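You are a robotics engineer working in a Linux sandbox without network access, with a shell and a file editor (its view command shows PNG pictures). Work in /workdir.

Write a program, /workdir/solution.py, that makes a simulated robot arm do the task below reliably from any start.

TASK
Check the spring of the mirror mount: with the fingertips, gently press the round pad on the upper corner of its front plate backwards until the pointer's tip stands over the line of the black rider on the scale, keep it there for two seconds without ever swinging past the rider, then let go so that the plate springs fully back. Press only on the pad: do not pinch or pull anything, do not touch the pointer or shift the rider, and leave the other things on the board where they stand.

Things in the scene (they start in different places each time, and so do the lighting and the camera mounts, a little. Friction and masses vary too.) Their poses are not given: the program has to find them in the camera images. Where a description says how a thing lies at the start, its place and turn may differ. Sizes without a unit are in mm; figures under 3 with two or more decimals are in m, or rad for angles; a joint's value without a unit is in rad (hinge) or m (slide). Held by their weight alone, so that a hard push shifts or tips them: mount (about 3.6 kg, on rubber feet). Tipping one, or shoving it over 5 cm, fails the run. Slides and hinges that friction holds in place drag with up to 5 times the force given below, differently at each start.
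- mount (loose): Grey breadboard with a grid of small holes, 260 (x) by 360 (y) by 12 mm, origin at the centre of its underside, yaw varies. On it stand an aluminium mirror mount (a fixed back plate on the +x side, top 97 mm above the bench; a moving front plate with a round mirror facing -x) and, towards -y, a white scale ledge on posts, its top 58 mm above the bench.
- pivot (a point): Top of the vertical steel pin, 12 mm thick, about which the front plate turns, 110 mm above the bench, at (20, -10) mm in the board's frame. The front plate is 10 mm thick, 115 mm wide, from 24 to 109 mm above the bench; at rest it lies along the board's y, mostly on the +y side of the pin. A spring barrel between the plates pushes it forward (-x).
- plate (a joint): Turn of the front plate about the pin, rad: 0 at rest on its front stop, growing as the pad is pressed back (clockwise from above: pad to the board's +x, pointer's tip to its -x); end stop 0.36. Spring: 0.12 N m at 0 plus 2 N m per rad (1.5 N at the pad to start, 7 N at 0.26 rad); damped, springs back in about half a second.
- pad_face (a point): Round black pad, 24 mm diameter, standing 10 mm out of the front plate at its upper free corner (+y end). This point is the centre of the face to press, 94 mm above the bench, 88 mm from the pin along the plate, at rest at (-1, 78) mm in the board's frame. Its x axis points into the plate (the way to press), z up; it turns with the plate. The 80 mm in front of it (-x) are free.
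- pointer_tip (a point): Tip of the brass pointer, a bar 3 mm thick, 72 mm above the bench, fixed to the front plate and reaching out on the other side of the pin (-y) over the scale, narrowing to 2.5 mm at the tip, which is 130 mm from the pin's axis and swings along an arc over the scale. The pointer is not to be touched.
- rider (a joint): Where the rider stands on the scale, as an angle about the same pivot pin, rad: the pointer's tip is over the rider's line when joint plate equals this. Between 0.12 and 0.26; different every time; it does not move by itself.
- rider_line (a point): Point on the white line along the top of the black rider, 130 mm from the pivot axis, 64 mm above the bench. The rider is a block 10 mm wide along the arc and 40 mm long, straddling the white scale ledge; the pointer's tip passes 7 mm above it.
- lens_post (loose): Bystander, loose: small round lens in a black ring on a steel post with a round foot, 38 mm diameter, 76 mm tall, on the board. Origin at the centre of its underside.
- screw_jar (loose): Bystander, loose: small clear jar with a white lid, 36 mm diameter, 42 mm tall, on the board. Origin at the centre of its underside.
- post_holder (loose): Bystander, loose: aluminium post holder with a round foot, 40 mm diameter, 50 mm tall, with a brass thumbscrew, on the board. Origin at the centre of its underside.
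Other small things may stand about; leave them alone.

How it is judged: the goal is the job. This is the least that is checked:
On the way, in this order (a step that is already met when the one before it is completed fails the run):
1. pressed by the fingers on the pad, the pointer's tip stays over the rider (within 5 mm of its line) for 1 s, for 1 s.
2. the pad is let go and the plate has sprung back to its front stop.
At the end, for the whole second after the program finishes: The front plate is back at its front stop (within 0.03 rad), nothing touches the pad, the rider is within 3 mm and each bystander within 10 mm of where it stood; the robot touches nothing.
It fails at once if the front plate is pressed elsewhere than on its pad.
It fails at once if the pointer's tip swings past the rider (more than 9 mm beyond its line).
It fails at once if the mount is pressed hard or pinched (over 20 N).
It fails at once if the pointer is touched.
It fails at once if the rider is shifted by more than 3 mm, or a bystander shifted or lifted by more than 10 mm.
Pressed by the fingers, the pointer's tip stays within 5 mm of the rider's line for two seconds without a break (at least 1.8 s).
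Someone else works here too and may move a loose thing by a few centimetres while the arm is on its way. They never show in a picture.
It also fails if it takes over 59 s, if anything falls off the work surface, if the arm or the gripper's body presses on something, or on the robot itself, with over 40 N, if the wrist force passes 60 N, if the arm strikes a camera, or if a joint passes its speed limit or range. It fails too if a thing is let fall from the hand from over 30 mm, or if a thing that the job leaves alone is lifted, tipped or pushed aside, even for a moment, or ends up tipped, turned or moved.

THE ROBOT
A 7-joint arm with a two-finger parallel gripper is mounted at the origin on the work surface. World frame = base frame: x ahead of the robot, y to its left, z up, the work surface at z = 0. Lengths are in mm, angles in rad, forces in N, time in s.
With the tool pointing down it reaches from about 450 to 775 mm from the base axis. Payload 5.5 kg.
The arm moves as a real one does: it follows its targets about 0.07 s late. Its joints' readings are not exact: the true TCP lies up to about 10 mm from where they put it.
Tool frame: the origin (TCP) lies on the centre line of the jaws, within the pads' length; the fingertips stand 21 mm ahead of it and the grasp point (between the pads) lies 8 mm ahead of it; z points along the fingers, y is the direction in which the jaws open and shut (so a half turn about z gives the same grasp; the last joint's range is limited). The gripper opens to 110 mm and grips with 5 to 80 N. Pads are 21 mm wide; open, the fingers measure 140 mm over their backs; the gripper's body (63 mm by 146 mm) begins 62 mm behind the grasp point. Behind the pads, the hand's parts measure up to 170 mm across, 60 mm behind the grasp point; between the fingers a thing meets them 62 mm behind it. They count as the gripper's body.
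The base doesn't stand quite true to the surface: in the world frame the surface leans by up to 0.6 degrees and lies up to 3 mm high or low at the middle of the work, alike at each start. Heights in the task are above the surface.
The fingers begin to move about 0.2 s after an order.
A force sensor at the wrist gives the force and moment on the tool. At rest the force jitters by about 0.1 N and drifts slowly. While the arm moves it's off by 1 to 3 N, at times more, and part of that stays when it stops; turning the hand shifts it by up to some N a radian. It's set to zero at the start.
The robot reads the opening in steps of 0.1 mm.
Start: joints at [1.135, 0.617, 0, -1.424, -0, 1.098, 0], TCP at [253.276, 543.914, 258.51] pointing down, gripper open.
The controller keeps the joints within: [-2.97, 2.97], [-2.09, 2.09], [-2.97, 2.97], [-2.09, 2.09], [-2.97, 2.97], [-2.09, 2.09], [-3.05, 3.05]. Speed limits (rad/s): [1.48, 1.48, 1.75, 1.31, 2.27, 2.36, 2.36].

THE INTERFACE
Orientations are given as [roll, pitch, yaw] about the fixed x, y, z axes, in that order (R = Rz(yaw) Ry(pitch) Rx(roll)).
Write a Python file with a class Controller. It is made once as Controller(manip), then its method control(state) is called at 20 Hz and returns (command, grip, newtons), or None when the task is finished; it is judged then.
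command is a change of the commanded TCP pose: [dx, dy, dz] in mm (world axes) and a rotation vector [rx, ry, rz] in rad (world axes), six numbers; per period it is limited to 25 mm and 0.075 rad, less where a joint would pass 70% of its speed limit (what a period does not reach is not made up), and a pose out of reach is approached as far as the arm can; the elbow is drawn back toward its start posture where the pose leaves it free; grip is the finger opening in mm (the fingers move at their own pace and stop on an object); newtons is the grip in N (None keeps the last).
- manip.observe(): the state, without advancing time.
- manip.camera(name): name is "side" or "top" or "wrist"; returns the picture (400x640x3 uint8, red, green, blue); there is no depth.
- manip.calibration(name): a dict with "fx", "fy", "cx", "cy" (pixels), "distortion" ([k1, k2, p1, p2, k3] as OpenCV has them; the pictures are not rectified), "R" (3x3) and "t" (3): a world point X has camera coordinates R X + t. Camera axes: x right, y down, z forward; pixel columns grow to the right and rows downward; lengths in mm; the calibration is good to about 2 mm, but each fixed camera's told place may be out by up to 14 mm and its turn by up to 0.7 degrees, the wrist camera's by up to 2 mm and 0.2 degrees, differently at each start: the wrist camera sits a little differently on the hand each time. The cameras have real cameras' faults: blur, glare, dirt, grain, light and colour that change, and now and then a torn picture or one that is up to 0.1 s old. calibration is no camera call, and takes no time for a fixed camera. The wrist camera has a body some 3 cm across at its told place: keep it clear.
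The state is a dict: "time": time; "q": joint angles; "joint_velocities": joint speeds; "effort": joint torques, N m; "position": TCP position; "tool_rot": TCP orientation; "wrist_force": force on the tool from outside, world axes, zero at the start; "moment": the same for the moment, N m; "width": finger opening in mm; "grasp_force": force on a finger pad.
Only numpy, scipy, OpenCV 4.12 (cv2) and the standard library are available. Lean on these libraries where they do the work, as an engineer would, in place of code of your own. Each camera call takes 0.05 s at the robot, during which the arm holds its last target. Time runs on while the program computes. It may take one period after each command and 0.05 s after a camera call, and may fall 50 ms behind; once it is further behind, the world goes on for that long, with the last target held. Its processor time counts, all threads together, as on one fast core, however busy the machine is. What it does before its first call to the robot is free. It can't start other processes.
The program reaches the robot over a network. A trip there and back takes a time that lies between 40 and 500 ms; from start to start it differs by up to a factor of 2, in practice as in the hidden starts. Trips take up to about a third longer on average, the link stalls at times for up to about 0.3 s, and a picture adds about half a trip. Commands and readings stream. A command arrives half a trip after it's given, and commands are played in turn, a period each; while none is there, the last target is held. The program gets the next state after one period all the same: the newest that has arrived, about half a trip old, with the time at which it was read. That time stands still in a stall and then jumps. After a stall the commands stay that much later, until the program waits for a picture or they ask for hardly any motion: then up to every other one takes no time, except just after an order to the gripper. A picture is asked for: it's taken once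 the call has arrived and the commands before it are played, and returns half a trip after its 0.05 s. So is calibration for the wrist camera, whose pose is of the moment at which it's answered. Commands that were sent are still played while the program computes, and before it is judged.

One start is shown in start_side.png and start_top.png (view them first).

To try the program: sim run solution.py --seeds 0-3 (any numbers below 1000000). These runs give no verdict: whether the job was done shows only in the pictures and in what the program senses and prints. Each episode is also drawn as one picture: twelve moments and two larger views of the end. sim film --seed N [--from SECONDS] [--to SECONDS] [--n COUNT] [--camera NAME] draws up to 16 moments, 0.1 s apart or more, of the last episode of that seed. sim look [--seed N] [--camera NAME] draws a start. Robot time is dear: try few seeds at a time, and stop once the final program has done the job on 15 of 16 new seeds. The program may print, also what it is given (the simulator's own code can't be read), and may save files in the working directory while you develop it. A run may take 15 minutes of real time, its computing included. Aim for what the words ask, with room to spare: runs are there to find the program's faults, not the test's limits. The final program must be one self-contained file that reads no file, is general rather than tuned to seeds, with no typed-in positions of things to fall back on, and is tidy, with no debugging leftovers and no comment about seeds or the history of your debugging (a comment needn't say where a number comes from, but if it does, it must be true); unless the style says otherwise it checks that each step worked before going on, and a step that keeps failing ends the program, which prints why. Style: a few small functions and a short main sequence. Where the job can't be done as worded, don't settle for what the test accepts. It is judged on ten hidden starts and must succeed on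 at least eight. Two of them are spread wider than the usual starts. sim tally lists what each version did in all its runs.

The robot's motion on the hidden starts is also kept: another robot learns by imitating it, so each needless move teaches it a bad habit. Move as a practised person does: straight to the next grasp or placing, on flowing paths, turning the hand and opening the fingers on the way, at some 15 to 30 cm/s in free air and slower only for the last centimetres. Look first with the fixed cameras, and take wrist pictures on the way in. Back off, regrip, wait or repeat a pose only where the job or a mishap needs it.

View /workdir/start_side.png

View /workdir/start_top.png

```bash
cd /workdir; ls -la; sim --help; sim run --help; sim look --help; sim film --help; nproc; python3 -c "import cv2,scipy,numpy;print(cv2.__version__,scipy.__version__,numpy.__version__)"; pip list 2>/dev/null
```

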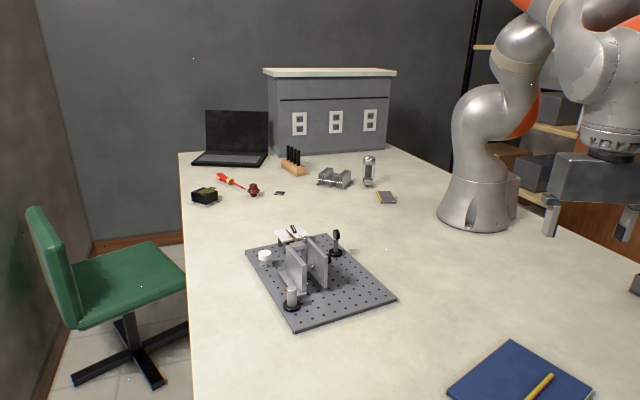

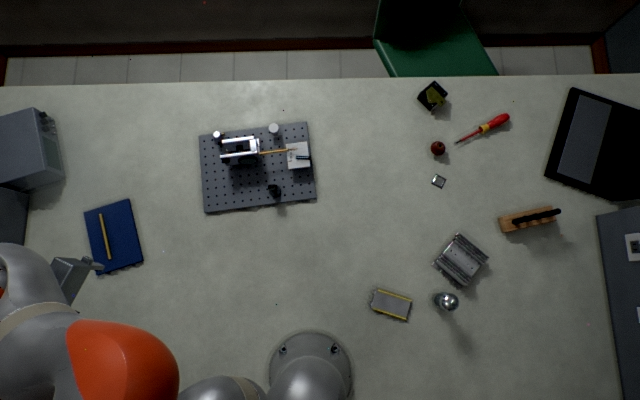

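```text
total 628
drwxr-xr-x  3 agent agent   4096 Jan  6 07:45 .
drwxr-xr-x 23 root  root    4096 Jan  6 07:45 ..
drwxr-xr-x  2 agent agent   4096 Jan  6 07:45 pics
-rw-r--r--  1 agent agent 297700 Jan  1  1970 start_side.png
-rw-r--r--  1 agent agent 327746 Jan  1  1970 start_top.png
usage: sim [-h] {run,look,film,tally} ...

positional arguments:
  {run,look,film,tally}

options:
  -h, --help            show this help message and exit
usage: sim run [-h] [--seeds SEEDS] [--film] program

positional arguments:
  program

options:
  -h, --help     show this help message and exit
  --seeds SEEDS
  --film
usage: sim look [-h] [--seed SEED] [--camera CAMERA]

options:
  -h, --help       show this help message and exit
  --seed SEED
  --camera CAMERA
usage: sim film [-h] [--seed SEED] [--from START] [--to STOP] [--n N]
                [--camera CAMERA]

options:
  -h, --help       show this help message and exit
  --seed SEED
  --from START
  --to STOP
  --n N
  --camera CAMERA
4
4.12.0 1.16.1 2.3.5
```

```bash
cd /workdir; for s in 0 1 2 3 4 5; do sim look --seed $s --camera top; done; sim look --seed 0 --camera wrist;  sim look --seed 0 --camera side; ls pics; python3 -c "
import cv2
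a=cv2.imread('start_side.png')[200:345,230:410];b=cv2.imread('start_top.png')[95:240,170:350]
cv2.imwrite('z.png',cv2.resize(cv2.hconcat([a,b]),None,fx=5,fy=5,interpolation=cv2.INTER_CUBIC))"
```

View /workdir/z.png

```text
picture: /workdir/pics/look_1.png
picture: /workdir/pics/look_2.png
picture: /workdir/pics/look_3.png
picture: /workdir/pics/look_4.png
picture: /workdir/pics/look_5.png
picture: /workdir/pics/look_6.png
picture: /workdir/pics/look_7.png
picture: /workdir/pics/look_8.png
look_1.png
look_2.png
look_3.png
look_4.png
look_5.png
look_6.png
look_7.png
look_8.png
```

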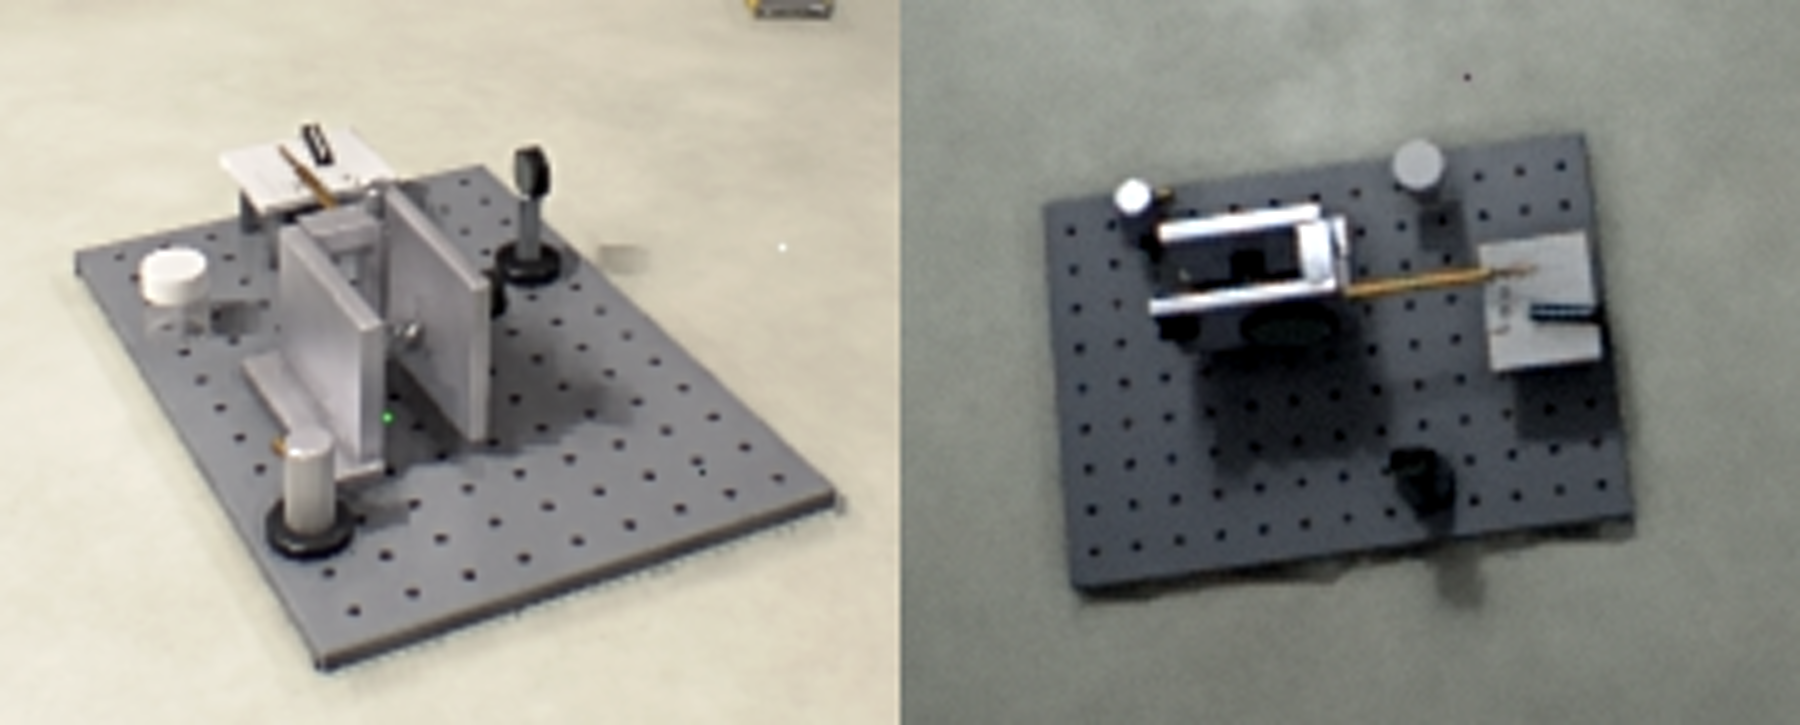

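```bash
cd /workdir; python3 -c "
import cv2,numpy as np
I=[cv2.imread(f'pics/look_{i}.png') for i in range(1,9)]
print([i.shape for i in I])
cv2.imwrite('z.png',np.vstack([np.hstack(I[i:i+2]) for i in range(0,8,2)]))"
```

View /workdir/z.png

```text
[(400, 640, 3), (400, 640, 3), (400, 640, 3), (400, 640, 3), (400, 640, 3), (400, 640, 3), (400, 640, 3), (400, 640, 3)]
```

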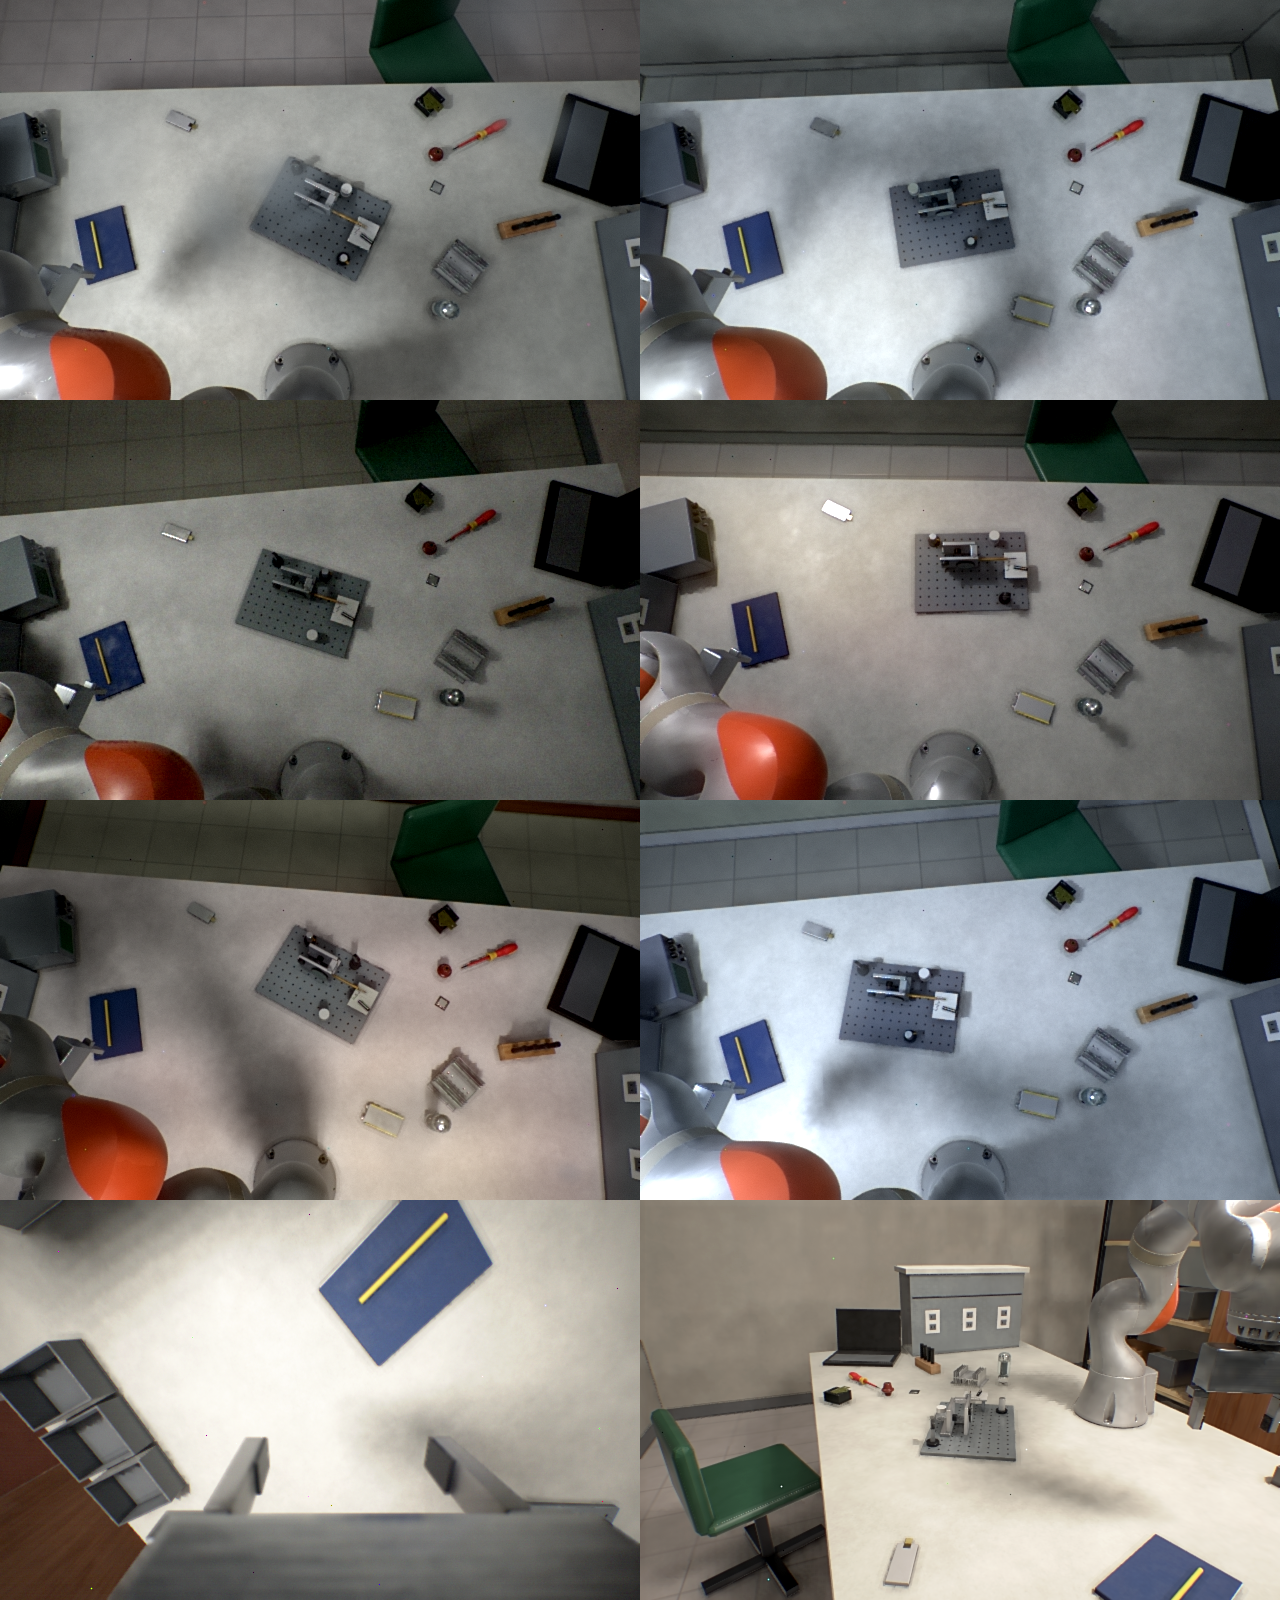

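```bash
cd /workdir; mkdir -p d; cat > p0.py <<'E'
import numpy as np, cv2, pickle, time, os
from scipy.spatial.transform import Rotation as Ro
class Controller:
    def __init__(s,m):
        s.m=m
    def control(s,st):
        m=s.m
        np.set_printoptions(precision=3,suppress=True)
        print(st)
        D={}
        for n in ('top','side','wrist'):
            c=m.calibration(n); im=m.camera(n); D[n]=(im,c); print(n,c,m.observe()['time'])
            print(' centre',-np.array(c['R']).T@c['t'])
        Rt=Ro.from_euler('xyz',st['tool_rot']).as_matrix() if np.size(st['tool_rot'])==3 else np.array(st['tool_rot'])
        print(Rt, 'cam in tool',Rt.T@(-np.array(c['R']).T@c['t']-st['position']), Rt.T@np.array(c['R']).T)
        pickle.dump(D,open('d/p0_%d.pkl'%(time.time()*1000),'wb'))
        return None
E
sim run p0.py --seeds 0-1; ls d
```

```text
seed 0: ran (2.09 s)
  peaks (forces smoothed over 0.04 s; joint_speed as a share of its limit): {'wrist_N': 0.02, 'joint_speed': 0.0}
  printed:
    {'time': 0.0, 'q': array([ 1.135,  0.617,  0.   , -1.424, -0.   ,  1.098,  0.   ]), 'joint_velocities': array([-0.001, -0.001, -0.001, -0.   ,  0.001,  0.002,  0.   ]), 'effort': array([ -0.022, -60.099,  -0.496,  24.759,  -0.651,  -0.011,   0.042]), 'position': array([253.276, 543.916, 258.511]), 'tool_rot': array([ 3.142,  0.002, -2.007]), 'wrist_force': array([0., 0., 0.]), 'moment': array([-0.001, -0.001, -0.002]), 'grasp_force': 0.0, 'width': 110.49}
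    top {'fx': 392.41, 'fy': 391.91, 'cx': 322.59, 'cy': 199.52, 'distortion': array([-0.054,  0.061, -0.001, -0.   , -0.021]), 'R': array([[-0.03 , -1.   , -0.008],
           [-0.974,  0.031, -0.223],
           [ 0.223,  0.001, -0.975]]), 't': array([ -39.12 ,  544.828, 1113.378])} 0.1667
     centre [ 281.28   -57.022 1206.486]
    side {'fx': 380.1, 'fy': 380.1, 'cx': 319.6, 'cy': 202.3, 'distortion': array([0., 0., 0., 0., 0.]), 'R': array([[-0.931,  0.363,  0.025],
           [ 0.122,  0.374, -0.919],
           [-0.343, -0.853, -0.393]]), 't': array([ 516.793,   32.31 , 1314.954])} 0.3917
     centre [928.811 921.837 533.621]
    wrist {'fx': 224.2, 'fy': 240.26666666666665, 'cx': 314.43333333333334, 'cy': 197.5, 'distortion': array([0., 0., 0., 0., 0.]), 'R': array([[ 0.907, -0.421,  0.001],
           [-0.4  , -0.861,  0.314],
           [-0.132, -0.285, -0.949]]), 't': array([ 20.447, 529.596, 568.63 ])} 0.7167
     centre [268.256 626.717 373.489]
    [[-0.422 -0.907  0.001]
     [-0.907  0.422  0.001]
     [-0.002  0.    -1.   ]] cam in tool [ -81.569   21.374 -114.847] [[-0.001  0.949  0.316]
     [-1.    -0.001 -0.001]
     [-0.001 -0.316  0.949]]
seed 1: ran (2.0 s)
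  peaks (forces smoothed over 0.04 s; joint_speed as a share of its limit): {'wrist_N': 0.02, 'joint_speed': 0.0}
  printed:
    {'time': 0.0, 'q': array([ 1.135,  0.617,  0.   , -1.424,  0.   ,  1.098, -0.   ]), 'joint_velocities': array([-0.001, -0.   ,  0.001,  0.001,  0.001,  0.001,  0.   ]), 'effort': array([ -0.016, -60.054,  -0.474,  24.813,  -0.61 ,   0.006,   0.041]), 'position': array([253.275, 543.913, 258.509]), 'tool_rot': array([ 3.142,  0.002, -2.007]), 'wrist_force': array([0., 0., 0.]), 'moment': array([ 0.002, -0.005,  0.001]), 'grasp_force': 0.0, 'width': 110.49}
    top {'fx': 392.41, 'fy': 391.91, 'cx': 322.59, 'cy': 199.52, 'distortion': array([-0.054,  0.061, -0.001, -0.   , -0.021]), 'R': array([[-0.038, -0.999, -0.02 ],
           [-0.972,  0.042, -0.231],
           [ 0.231,  0.011, -0.973]]), 't': array([  -9.211,  530.359, 1129.717])} 0.1417
     centre [ 253.841  -43.501 1221.187]
    side {'fx': 380.1, 'fy': 380.1, 'cx': 319.6, 'cy': 202.3, 'distortion': array([0., 0., 0., 0., 0.]), 'R': array([[-0.922,  0.386, -0.02 ],
           [ 0.171,  0.361, -0.917],
           [-0.347, -0.849, -0.399]]), 't': array([ 506.007,    6.909, 1335.034])} 0.3333
     centre [928.56  935.259 549.066]
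    wrist {'fx': 224.2, 'fy': 240.26666666666665, 'cx': 314.43333333333334, 'cy': 197.5, 'distortion': array([0., 0., 0., 0., 0.]), 'R': array([[ 0.907, -0.421,  0.001],
           [-0.4  , -0.861,  0.314],
           [-0.132, -0.285, -0.949]]), 't': array([ 20.451, 529.596, 568.629])} 0.6583
     centre [268.253 626.719 373.488]
    [[-0.422 -0.907  0.001]
     [-0.907  0.422  0.001]
     [-0.002  0.    -1.   ]] cam in tool [ -81.572   21.377 -114.849] [[-0.001  0.949  0.316]
     [-1.    -0.001 -0.001]
     [-0.001 -0.316  0.949]]
2 run
p0_1799221604719.pkl
p0_1799221604926.pkl
```

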